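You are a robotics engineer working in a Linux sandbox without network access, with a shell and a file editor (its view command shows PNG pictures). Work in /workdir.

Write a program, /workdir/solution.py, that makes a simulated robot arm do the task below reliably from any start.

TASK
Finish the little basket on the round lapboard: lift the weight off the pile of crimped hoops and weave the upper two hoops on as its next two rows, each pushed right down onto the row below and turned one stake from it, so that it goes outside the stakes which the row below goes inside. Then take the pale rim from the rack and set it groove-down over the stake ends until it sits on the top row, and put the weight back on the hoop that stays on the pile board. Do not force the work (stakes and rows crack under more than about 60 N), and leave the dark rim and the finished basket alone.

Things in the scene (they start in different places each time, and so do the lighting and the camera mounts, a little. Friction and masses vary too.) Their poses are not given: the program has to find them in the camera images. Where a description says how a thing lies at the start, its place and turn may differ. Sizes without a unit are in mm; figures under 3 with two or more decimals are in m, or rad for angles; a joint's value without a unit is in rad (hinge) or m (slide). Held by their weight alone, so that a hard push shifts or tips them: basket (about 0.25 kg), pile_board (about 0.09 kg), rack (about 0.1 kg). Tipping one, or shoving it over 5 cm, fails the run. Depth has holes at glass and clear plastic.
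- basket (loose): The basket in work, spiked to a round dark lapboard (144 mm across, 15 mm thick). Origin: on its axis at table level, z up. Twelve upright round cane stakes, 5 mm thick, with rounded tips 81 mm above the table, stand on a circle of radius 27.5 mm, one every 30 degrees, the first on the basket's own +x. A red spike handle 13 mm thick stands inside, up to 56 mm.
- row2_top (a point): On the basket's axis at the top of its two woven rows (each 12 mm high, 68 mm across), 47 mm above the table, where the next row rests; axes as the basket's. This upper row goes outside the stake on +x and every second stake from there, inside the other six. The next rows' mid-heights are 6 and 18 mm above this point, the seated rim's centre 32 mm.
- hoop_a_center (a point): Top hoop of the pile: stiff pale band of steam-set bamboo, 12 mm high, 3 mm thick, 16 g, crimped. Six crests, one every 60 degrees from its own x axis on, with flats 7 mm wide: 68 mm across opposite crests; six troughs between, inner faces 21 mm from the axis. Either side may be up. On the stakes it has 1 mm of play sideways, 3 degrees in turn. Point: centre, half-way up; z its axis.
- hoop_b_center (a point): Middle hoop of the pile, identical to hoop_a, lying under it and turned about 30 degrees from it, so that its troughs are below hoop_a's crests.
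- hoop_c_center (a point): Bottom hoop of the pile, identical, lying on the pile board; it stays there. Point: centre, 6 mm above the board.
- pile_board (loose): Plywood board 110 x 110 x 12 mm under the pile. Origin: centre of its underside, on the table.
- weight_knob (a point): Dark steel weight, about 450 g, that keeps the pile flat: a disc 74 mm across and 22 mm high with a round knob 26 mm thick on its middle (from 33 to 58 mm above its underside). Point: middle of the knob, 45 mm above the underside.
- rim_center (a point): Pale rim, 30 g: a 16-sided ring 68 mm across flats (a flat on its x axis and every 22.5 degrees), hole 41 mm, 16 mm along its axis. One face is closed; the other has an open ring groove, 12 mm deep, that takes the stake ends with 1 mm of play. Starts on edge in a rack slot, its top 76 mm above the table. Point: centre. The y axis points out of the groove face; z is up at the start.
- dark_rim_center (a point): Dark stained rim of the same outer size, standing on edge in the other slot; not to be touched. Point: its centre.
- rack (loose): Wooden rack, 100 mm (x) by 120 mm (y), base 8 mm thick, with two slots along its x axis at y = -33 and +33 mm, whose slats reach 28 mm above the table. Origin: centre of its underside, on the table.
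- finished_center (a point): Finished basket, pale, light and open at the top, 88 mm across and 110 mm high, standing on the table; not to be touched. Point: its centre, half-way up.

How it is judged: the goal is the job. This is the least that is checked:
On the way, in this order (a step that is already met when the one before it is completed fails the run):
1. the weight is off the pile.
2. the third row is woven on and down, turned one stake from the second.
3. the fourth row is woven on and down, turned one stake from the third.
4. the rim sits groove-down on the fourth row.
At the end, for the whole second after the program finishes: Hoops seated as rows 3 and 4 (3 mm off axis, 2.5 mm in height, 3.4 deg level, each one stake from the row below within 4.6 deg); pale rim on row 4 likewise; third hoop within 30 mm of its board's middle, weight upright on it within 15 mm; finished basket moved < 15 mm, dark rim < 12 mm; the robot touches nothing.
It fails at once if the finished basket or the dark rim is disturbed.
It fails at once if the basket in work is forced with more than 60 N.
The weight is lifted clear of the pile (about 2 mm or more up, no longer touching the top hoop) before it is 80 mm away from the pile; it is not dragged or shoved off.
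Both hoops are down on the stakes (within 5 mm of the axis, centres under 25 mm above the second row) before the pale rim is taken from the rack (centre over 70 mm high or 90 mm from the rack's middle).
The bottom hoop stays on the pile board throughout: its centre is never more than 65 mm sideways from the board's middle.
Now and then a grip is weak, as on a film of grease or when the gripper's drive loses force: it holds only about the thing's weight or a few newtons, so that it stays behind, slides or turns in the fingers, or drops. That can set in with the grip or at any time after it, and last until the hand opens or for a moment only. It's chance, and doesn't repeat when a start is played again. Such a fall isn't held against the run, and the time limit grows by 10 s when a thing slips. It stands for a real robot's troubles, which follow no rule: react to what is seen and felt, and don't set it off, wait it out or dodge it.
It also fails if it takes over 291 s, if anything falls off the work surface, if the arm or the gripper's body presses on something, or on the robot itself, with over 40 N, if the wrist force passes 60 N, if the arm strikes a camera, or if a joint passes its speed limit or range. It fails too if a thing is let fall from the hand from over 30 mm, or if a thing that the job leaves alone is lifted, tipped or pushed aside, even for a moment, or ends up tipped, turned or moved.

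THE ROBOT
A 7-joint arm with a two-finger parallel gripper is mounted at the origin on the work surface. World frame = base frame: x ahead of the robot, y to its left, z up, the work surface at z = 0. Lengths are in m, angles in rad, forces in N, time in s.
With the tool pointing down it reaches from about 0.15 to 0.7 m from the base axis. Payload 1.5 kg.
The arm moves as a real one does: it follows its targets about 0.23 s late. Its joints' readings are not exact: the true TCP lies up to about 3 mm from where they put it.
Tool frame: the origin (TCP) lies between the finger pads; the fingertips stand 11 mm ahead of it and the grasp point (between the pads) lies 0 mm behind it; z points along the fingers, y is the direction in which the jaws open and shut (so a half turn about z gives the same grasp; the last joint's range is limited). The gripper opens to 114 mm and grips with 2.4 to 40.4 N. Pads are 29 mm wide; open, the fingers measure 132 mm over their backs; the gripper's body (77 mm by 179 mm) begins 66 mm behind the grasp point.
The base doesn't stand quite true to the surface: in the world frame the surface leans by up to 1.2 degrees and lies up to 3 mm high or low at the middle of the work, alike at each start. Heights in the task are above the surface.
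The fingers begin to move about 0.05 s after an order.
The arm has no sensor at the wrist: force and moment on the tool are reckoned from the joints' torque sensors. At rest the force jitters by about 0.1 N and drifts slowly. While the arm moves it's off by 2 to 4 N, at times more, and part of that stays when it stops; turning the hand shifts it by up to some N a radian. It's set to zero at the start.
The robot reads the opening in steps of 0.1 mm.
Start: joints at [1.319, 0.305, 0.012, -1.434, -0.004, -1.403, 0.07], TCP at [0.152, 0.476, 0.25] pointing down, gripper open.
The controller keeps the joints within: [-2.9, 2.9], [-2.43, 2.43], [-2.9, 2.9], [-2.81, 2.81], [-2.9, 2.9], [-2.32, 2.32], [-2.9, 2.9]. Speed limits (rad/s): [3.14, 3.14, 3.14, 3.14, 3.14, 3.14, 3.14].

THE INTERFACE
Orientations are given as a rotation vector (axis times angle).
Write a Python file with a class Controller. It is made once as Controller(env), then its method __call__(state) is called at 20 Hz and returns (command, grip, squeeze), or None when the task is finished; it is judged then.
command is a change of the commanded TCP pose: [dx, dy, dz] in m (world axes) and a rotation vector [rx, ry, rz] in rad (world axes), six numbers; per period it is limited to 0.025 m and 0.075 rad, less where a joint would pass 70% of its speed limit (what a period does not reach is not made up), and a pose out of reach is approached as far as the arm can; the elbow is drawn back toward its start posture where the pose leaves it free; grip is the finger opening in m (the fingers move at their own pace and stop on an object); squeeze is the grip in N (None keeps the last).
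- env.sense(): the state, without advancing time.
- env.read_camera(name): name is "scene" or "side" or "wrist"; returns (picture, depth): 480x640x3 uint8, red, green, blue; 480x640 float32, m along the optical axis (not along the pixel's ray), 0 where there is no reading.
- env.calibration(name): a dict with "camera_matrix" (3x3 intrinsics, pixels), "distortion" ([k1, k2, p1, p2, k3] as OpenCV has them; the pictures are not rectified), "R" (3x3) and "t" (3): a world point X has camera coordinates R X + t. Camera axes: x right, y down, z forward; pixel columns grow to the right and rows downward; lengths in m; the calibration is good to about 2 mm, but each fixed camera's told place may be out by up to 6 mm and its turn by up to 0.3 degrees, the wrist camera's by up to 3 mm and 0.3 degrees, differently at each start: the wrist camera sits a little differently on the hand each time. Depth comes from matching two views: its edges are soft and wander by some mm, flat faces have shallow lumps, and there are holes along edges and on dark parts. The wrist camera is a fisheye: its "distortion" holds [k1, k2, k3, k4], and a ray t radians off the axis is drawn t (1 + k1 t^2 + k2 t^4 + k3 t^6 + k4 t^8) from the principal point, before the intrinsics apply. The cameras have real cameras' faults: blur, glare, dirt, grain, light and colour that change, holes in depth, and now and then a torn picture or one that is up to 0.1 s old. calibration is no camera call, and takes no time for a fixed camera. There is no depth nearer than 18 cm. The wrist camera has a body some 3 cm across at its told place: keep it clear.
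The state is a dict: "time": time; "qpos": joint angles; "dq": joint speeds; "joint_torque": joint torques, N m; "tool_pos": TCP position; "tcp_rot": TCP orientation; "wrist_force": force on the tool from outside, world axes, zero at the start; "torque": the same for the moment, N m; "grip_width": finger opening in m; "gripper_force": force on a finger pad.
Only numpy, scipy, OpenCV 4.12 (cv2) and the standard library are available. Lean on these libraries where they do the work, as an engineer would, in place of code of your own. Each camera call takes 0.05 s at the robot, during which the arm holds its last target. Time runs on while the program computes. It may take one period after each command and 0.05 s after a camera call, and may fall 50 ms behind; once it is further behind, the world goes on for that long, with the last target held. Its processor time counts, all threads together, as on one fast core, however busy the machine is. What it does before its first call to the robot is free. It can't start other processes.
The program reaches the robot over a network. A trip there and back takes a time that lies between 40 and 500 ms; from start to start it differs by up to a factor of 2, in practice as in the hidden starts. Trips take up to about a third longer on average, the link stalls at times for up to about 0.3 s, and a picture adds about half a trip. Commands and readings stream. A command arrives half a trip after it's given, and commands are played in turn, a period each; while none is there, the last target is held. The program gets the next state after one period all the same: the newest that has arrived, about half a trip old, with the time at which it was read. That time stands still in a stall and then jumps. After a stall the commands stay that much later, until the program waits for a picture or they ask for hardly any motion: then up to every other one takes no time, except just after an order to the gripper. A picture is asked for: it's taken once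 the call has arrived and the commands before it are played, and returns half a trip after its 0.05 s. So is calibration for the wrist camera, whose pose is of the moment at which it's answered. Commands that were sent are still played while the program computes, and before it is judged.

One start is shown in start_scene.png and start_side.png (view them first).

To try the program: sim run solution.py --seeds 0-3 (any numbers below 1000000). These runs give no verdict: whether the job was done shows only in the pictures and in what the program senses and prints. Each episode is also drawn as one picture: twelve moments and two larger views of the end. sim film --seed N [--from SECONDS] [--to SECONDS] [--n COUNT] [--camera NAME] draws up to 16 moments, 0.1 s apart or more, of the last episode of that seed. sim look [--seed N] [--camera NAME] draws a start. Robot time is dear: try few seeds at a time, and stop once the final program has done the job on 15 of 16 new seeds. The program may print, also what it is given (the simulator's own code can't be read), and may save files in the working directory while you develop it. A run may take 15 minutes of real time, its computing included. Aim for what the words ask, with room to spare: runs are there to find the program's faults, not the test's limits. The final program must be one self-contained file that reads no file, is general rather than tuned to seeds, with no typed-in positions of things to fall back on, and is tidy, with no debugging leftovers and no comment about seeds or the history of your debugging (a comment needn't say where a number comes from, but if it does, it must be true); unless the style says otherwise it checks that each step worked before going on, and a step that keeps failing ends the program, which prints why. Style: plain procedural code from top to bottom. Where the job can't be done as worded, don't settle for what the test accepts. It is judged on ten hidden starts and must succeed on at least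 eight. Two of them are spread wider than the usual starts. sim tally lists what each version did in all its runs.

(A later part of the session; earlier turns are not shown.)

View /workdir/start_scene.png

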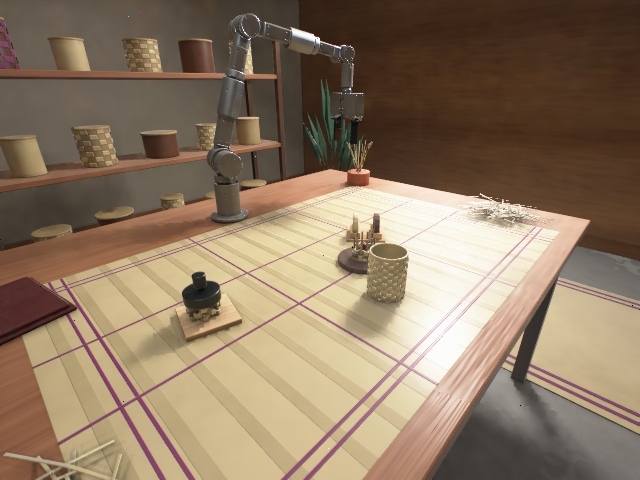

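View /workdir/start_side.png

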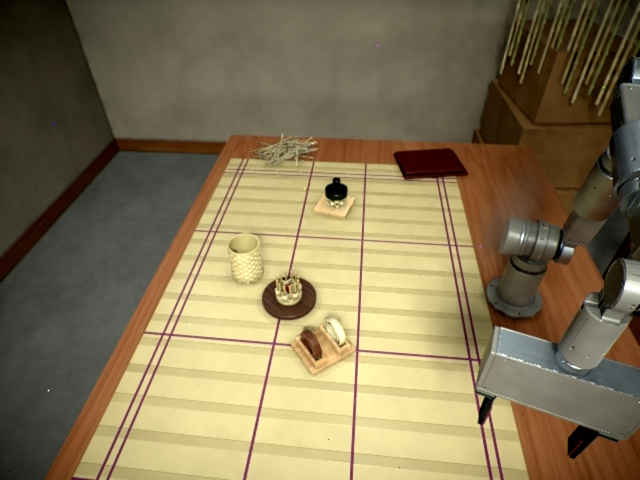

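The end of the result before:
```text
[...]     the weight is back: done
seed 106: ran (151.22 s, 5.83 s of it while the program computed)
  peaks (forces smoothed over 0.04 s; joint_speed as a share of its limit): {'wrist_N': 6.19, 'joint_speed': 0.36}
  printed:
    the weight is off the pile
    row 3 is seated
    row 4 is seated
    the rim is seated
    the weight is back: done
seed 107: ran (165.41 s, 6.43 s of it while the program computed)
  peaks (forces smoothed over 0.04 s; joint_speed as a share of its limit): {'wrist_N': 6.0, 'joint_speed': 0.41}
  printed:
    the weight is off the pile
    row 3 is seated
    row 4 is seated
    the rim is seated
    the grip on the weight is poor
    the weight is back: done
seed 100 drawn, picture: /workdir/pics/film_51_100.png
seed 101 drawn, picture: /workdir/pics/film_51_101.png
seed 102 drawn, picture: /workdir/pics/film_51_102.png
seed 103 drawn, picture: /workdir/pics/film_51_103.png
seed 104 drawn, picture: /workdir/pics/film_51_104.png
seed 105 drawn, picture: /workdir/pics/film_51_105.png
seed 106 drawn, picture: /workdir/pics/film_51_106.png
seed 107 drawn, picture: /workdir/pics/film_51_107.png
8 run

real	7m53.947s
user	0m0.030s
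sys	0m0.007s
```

```bash
cd /workdir && sim run solution.py --seeds 108-115 2>&1 | tail -150
```

```bash
cd /workdir && ls -t pics | head -30
```

```text
seed 108: ran (162.69 s, 6.12 s of it while the program computed)
  peaks (forces smoothed over 0.04 s; joint_speed as a share of its limit): {'wrist_N': 5.91, 'joint_speed': 0.41}
  printed:
    the weight is off the pile
    row 3 is seated
    the grip on the hoop is poor
    row 4 is seated
    the rim is seated
    the weight is back: done
seed 109: ran (201.68 s, 8.2 s of it while the program computed)
  peaks (forces smoothed over 0.04 s; joint_speed as a share of its limit): {'wrist_N': 10.33, 'joint_speed': 0.36}
  printed:
    the weight is off the pile
    row 3 is seated
    the grip on the hoop is poor
    row 4 is seated
    the grip on the rim is poor
    the rim is seated
    the weight is back: done
seed 110: ran (144.21 s, 5.85 s of it while the program computed)
  peaks (forces smoothed over 0.04 s; joint_speed as a share of its limit): {'wrist_N': 6.22, 'joint_speed': 0.38}
  printed:
    the weight is off the pile
    row 3 is seated
    row 4 is seated
    the rim is seated
    the weight is back: done
seed 111: ran (145.32 s, 5.97 s of it while the program computed)
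  peaks (forces smoothed over 0.04 s; joint_speed as a share of its limit): {'wrist_N': 6.64, 'joint_speed': 0.41}
  printed:
    the weight is off the pile
    row 3 is seated
    row 4 is seated
    the rim is seated
    the weight is back: done
seed 112: ran (172.05 s, 6.15 s of it while the program computed)
  peaks (forces smoothed over 0.04 s; joint_speed as a share of its limit): {'wrist_N': 5.6, 'joint_speed': 0.38}
  printed:
    the weight is off the pile
    row 3 is seated
    row 4 is seated
    the grip on the rim is poor
    the rim is seated
    the weight is back: done
seed 113: ran (156.53 s, 6.28 s of it while the program computed)
  peaks (forces smoothed over 0.04 s; joint_speed as a share of its limit): {'wrist_N': 6.53, 'joint_speed': 0.4}
  printed:
    the weight is off the pile
    row 3 is seated
    row 4 is seated
    the rim is seated
    the weight is back: done
seed 114: ran (153.4 s, 5.97 s of it while the program computed)
  peaks (forces smoothed over 0.04 s; joint_speed as a share of its limit): {'wrist_N': 6.6, 'joint_speed': 0.41}
  printed:
    the weight is off the pile
    row 3 is seated
    row 4 is seated
    the rim is seated
    the weight is back: done
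seed 115: ran (189.09 s, 6.79 s of it while the program computed)
  peaks (forces smoothed over 0.04 s; joint_speed as a share of its limit): {'wrist_N': 5.78, 'joint_speed': 0.39}
  printed:
    the weight is off the pile
    the grip on the hoop is poor
    the hoop slipped out of the hand
    the grip on the hoop is poor
    row 3 is seated
    row 4 is seated
    the rim is seated
    the weight is back: done
seed 108 drawn, picture: /workdir/pics/film_59_108.png
seed 109 drawn, picture: /workdir/pics/film_59_109.png
seed 110 drawn, picture: /workdir/pics/film_59_110.png
seed 111 drawn, picture: /workdir/pics/film_59_111.png
seed 112 drawn, picture: /workdir/pics/film_59_112.png
seed 113 drawn, picture: /workdir/pics/film_59_113.png
seed 114 drawn, picture: /workdir/pics/film_59_114.png
seed 115 drawn, picture: /workdir/pics/film_59_115.png
8 run
```

```text
film_59_115.png
film_59_114.png
film_59_113.png
film_59_112.png
film_59_111.png
film_59_110.png
film_59_109.png
film_59_108.png
film_51_107.png
film_51_106.png
film_51_105.png
film_51_104.png
film_51_103.png
film_51_102.png
film_51_101.png
film_51_100.png
film_43_27.png
film_43_26.png
film_43_25.png
film_43_24.png
film_39_23.png
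film_39_22.png
film_39_21.png
film_39_20.png
part_1_11.png
film_35_14.png
film_35_13.png
film_35_11.png
film_35_10.png
film_31_12.png
```

View /workdir/pics/film_59_115.png

```bash
cd /workdir && sim tally; python3 -c "
import cv2; print(cv2.imread('pics/film_59_115.png').shape)"
```

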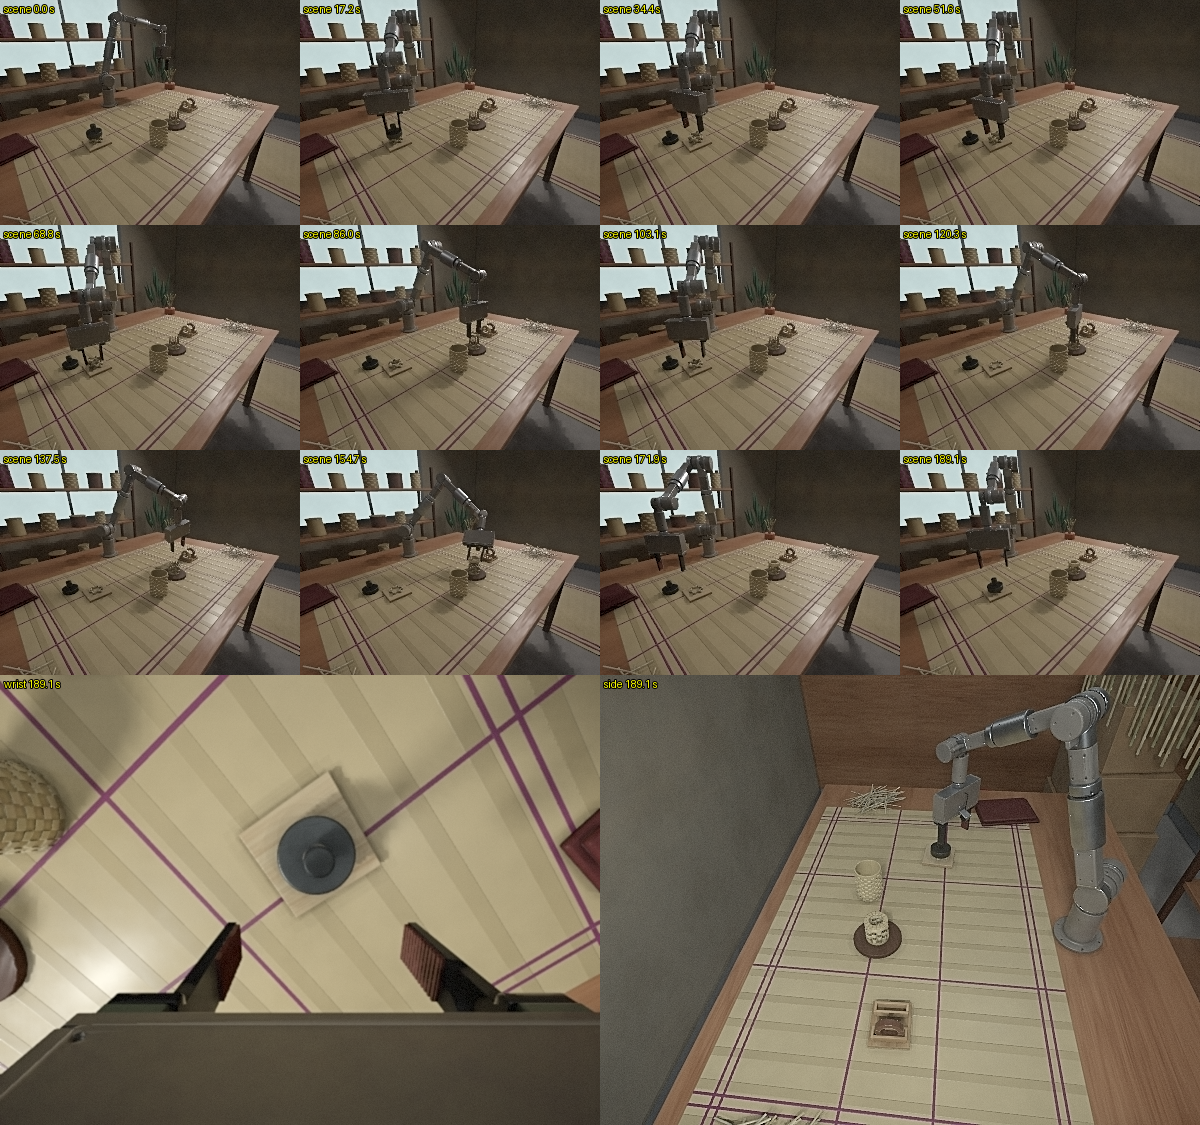

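```text
version 1, dev/e1.py: 1 runs, on seeds 0; peak wrist force 1 N, highest fall 0 mm, largest shift of a thing to be left alone 0 mm
version 2, dev/e2.py: 16 runs, on seeds 0-15; peak wrist force 0 N, highest fall 0 mm, largest shift of a thing to be left alone 0 mm
version 3, dev/e3.py: 2 runs, on seeds 1,5; peak wrist force 16 N, highest fall 0 mm, largest shift of a thing to be left alone 0 mm
version 4, dev/dbg.py: 1 runs, on seeds 1; peak wrist force 6 N, highest fall 0 mm, largest shift of a thing to be left alone 0 mm
version 5, dev/dbg.py: 3 runs, on seeds 1-2,6; peak wrist force 7 N, highest fall 0 mm, largest shift of a thing to be left alone 0 mm
version 6, dev/dbg.py: 4 runs, on seeds 0,6-8; peak wrist force 7 N, highest fall 0 mm, largest shift of a thing to be left alone 0 mm
version 7, dev/dbg.py: 4 runs, on seeds 9-12; peak wrist force 44 N, highest fall 75 mm, largest shift of a thing to be left alone 2 mm
version 8, dev/dbg.py: 4 runs, on seeds 10-11,13-14; peak wrist force 16 N, highest fall 86 mm, largest shift of a thing to be left alone 1 mm
version 9, dev/dbg.py: 4 runs, on seeds 20-23; peak wrist force 6 N, highest fall 0 mm, largest shift of a thing to be left alone 0 mm
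version 10, dev/dbg.py: 4 runs, on seeds 24-27; peak wrist force 7 N, highest fall 45 mm, largest shift of a thing to be left alone 0 mm
version 11, solution.py as it stands: 16 runs, on seeds 100-115; peak wrist force 10 N, highest fall 0 mm, largest shift of a thing to be left alone 1 mm
(1125, 1200, 3)
```

```bash
cd /workdir && python3 -c "
import cv2,numpy as np
fs=['pics/film_51_%d.png'%s for s in range(100,108)]+['pics/film_59_%d.png'%s for s in range(108,116)]
for k in range(2):
    T=[]
    for f in fs[8*k:8*k+8]:
        im=cv2.imread(f)[675:,600:][130:450,130:450]
        im=cv2.resize(im,None,fx=1.5,fy=1.5,interpolation=cv2.INTER_CUBIC)
        cv2.putText(im,f[-7:-4],(5,22),0,0.8,(0,255,255),2); T.append(im)
    cv2.imwrite('m%d.png'%k,np.vstack([np.hstack(T[:4]),np.hstack(T[4:])]))
T=[cv2.resize(cv2.imread(f)[675:1025,100:500],None,fx=.8,fy=.8) for f in fs]
cv2.imwrite('m2.png',np.vstack([np.hstack(T[i:i+4]) for i in range(0,16,4)]))
"; grep -n -i -E "seed|debug|open\(|imwrite|np\.save|TODO" solution.py; grep -n "^import\|^from" solution.py
```

View /workdir/m0.png

View /workdir/m1.png

View /workdir/m2.png

```text
569:        seeds = points[::len(points) // 150 + 1, :2]
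570:        centre = seeds[(norm(seeds[:, None] - seeds, axis=2) < 0.06).sum(1).argmax()]
10:from itertools import product
11:from types import SimpleNamespace
13:import cv2
14:import numpy as np
15:from scipy.optimize import least_squares
16:from scipy.spatial.transform import Rotation
```

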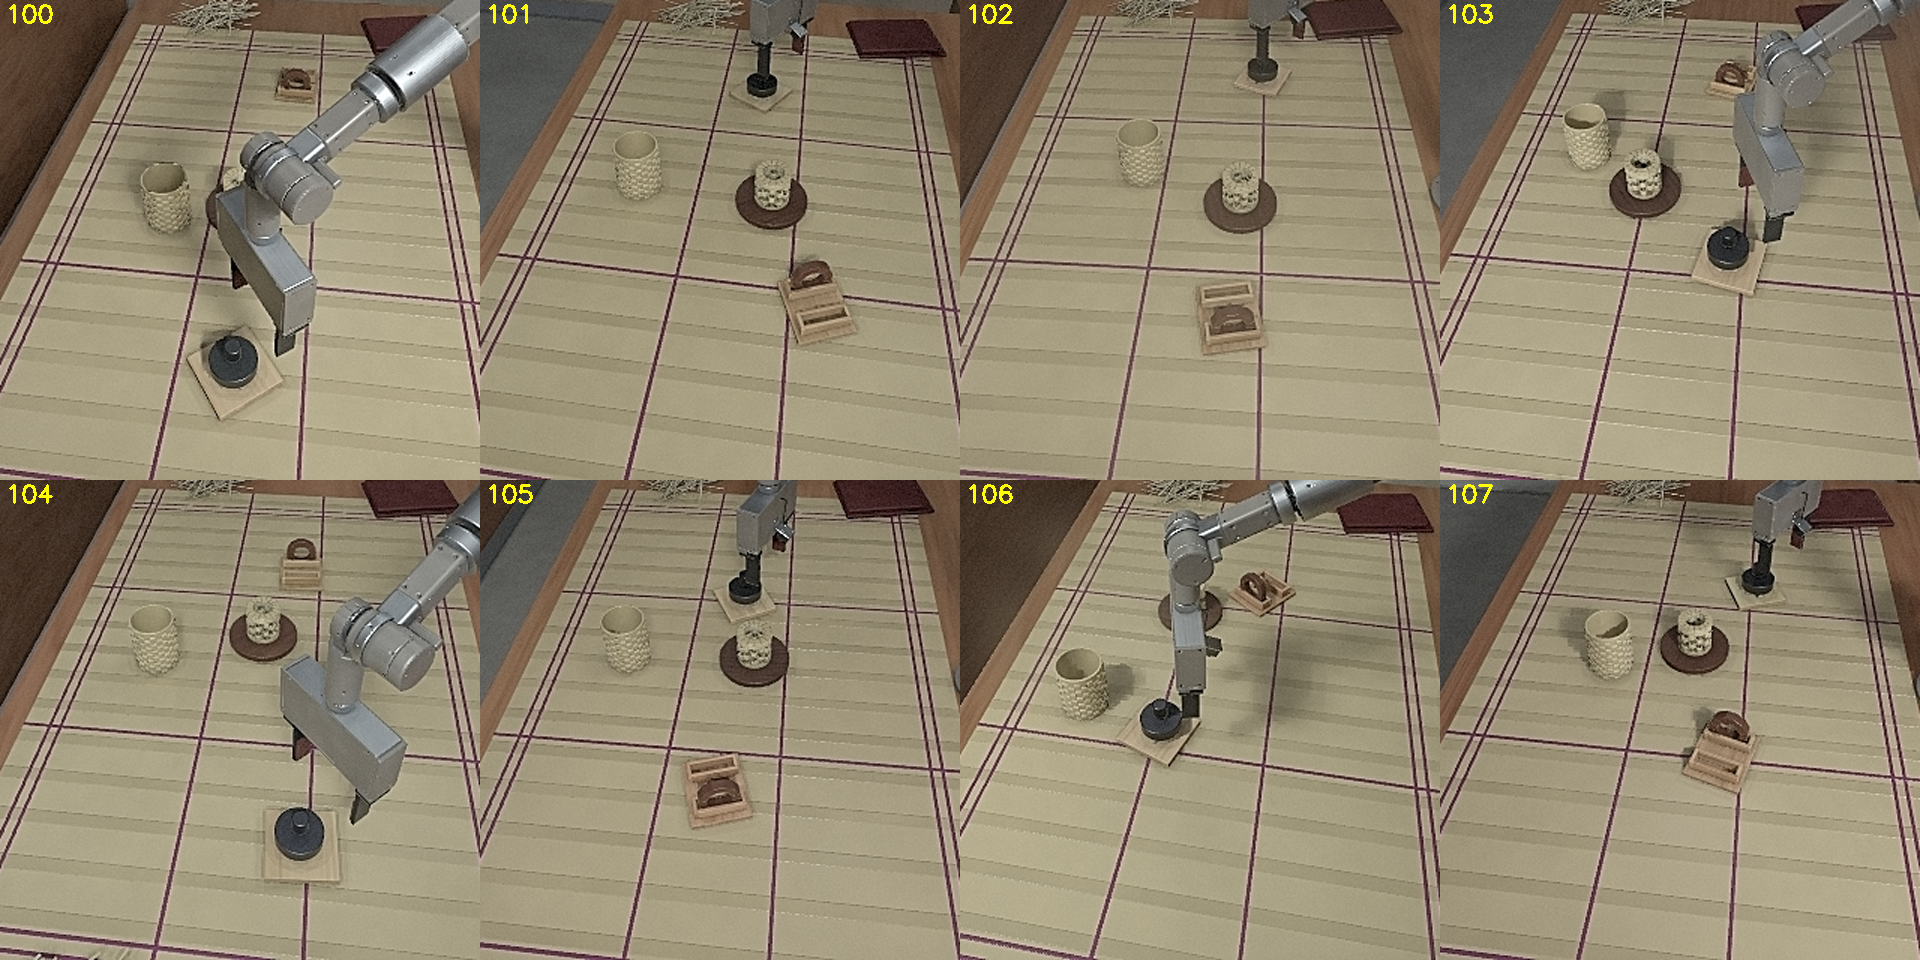

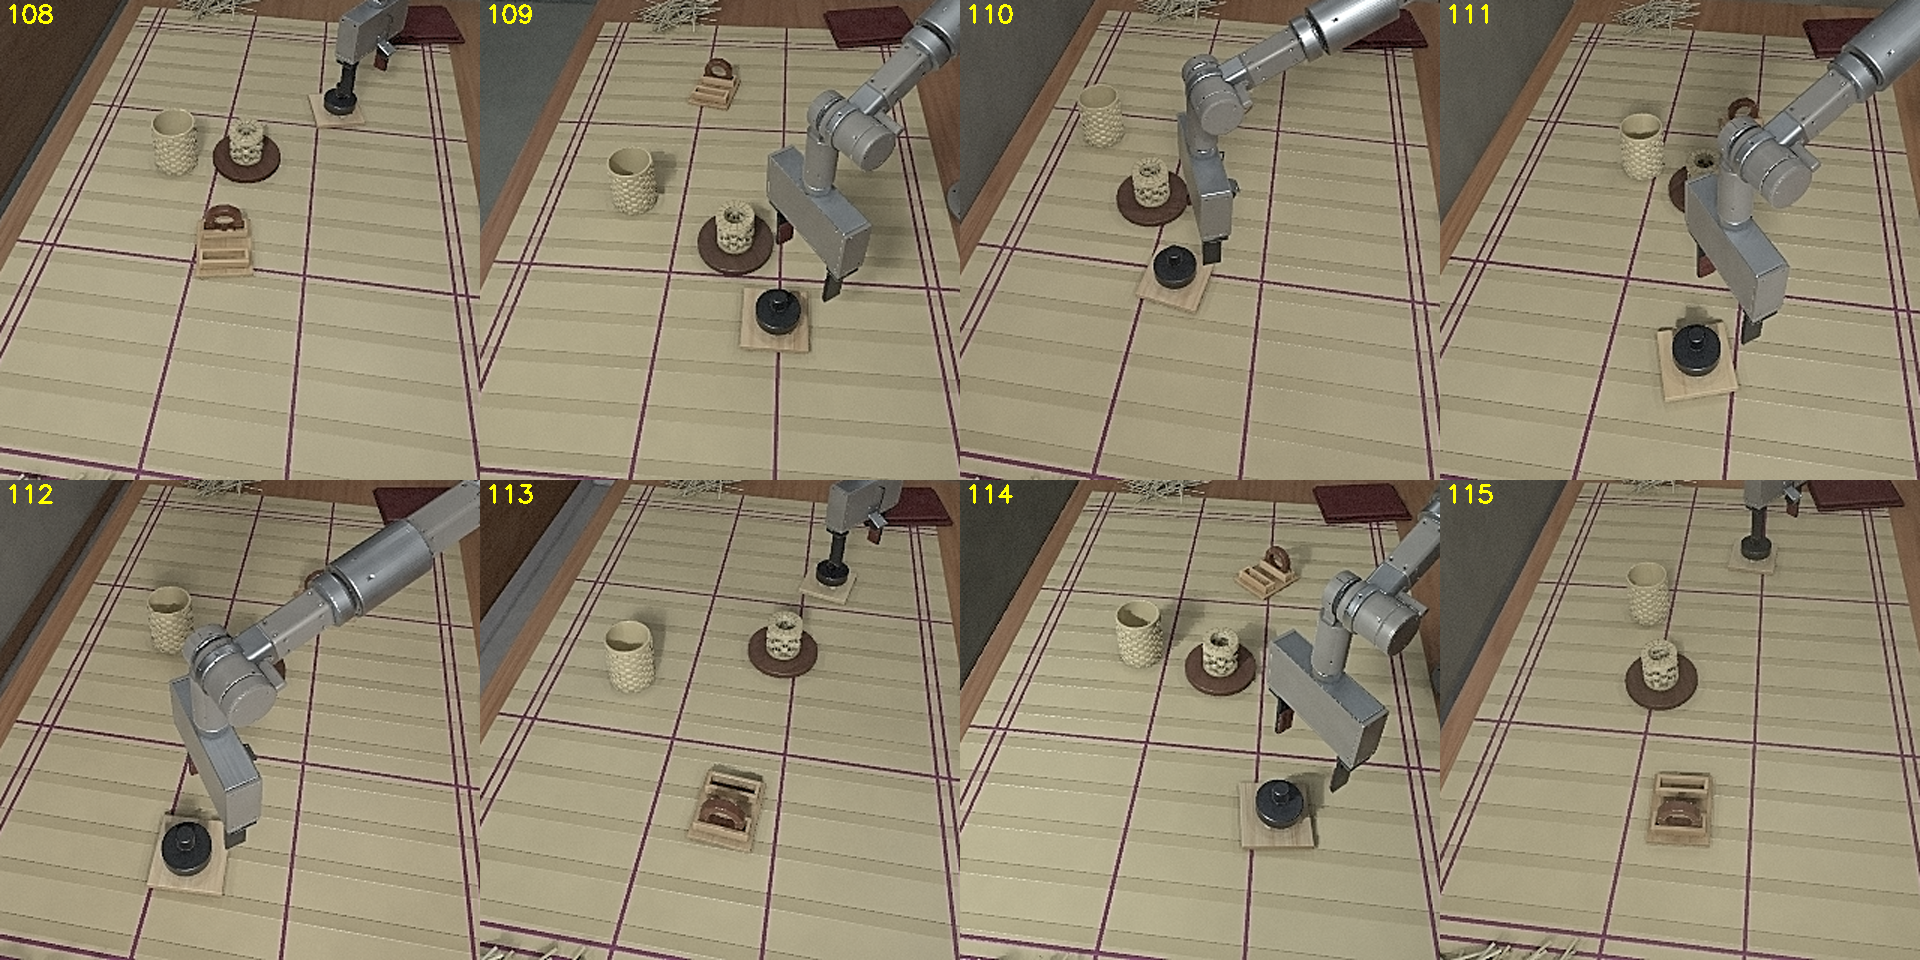

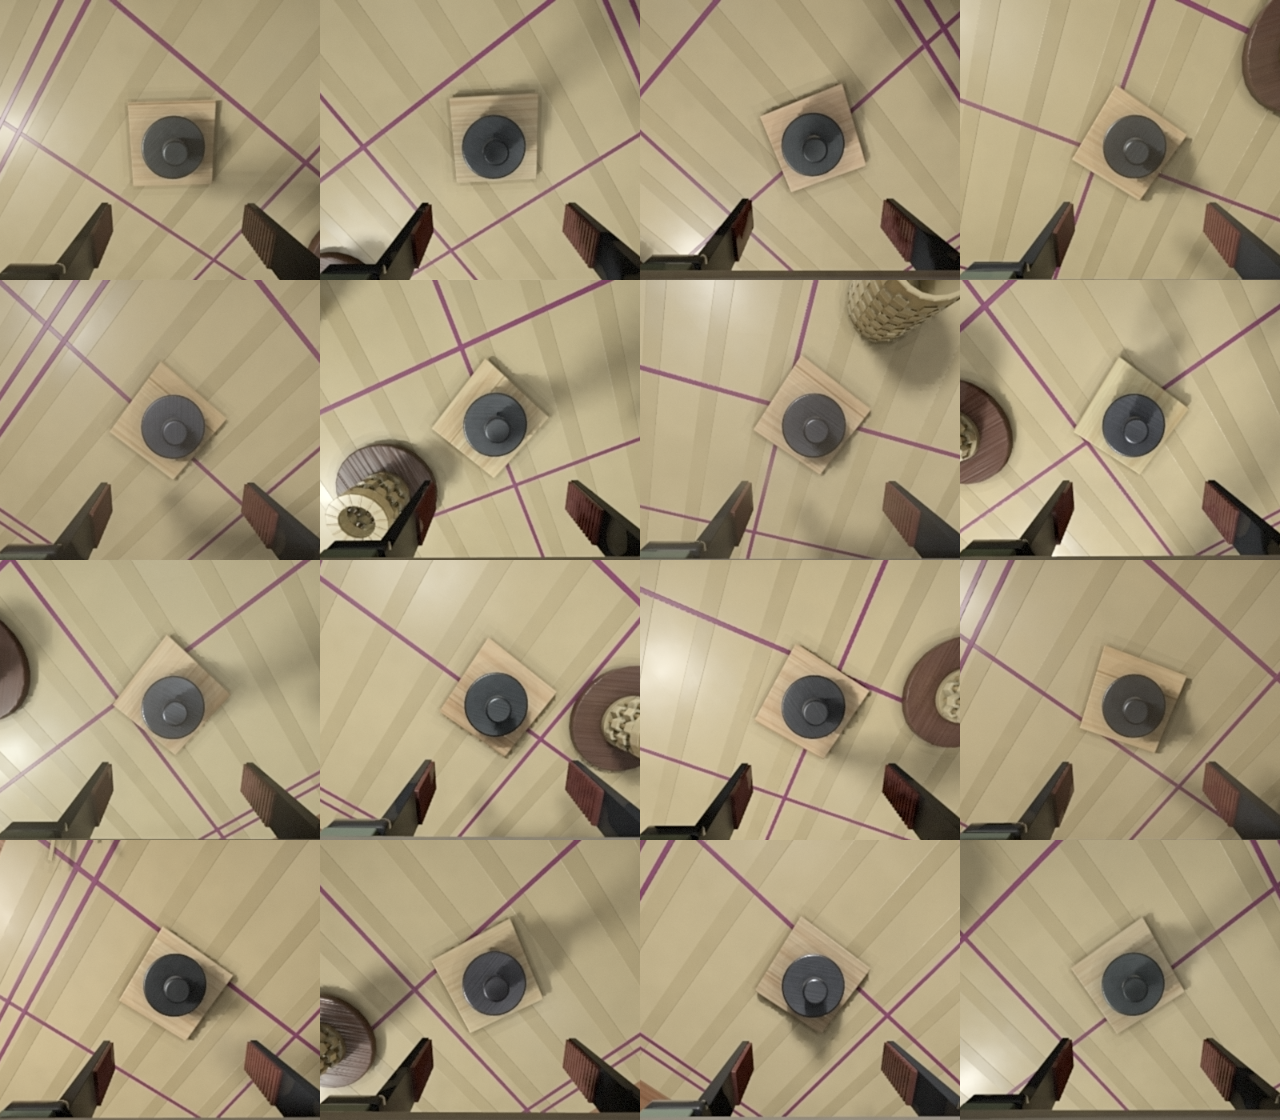

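```bash
cd /workdir && python3 -c "
import cv2,numpy as np
T=[]
for f in ['51_100','51_106','59_111','59_112']:
    im=cv2.imread('pics/film_%s.png'%f)[450:675,900:1200][70:190,70:230]
    im=cv2.resize(im,None,fx=4,fy=4,interpolation=cv2.INTER_CUBIC); cv2.putText(im,f[-3:],(5,22),0,0.8,(0,255,255),2); T.append(im)
cv2.imwrite('m0.png',np.vstack([np.hstack(T[:2]),np.hstack(T[2:])]))
"; sim film --seed 115 --from 30 --to 75 --n 16 --camera wrist
```

View /workdir/m0.png

```text
picture: /workdir/pics/part_2_115.png
```

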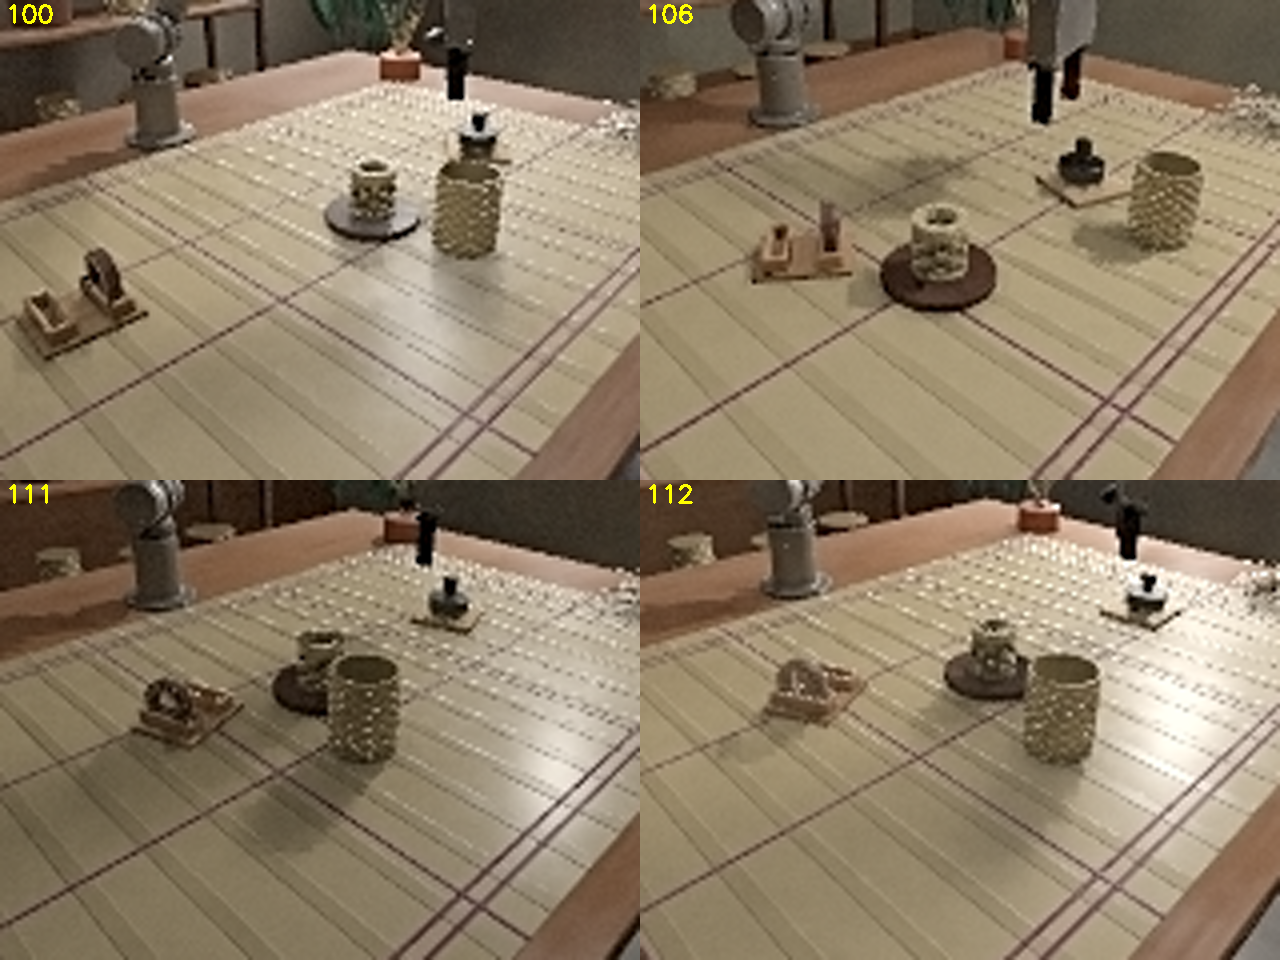

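View /workdir/pics/part_2_115.png

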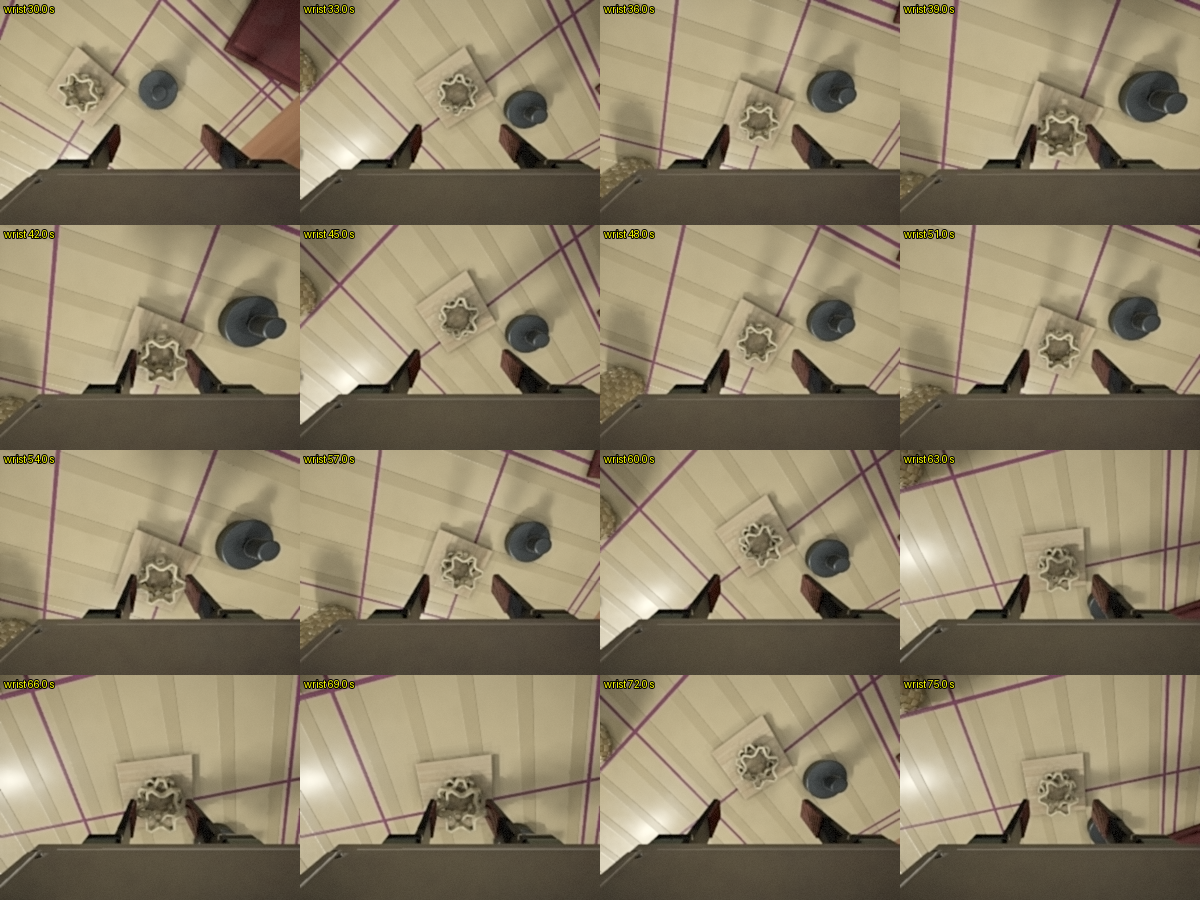

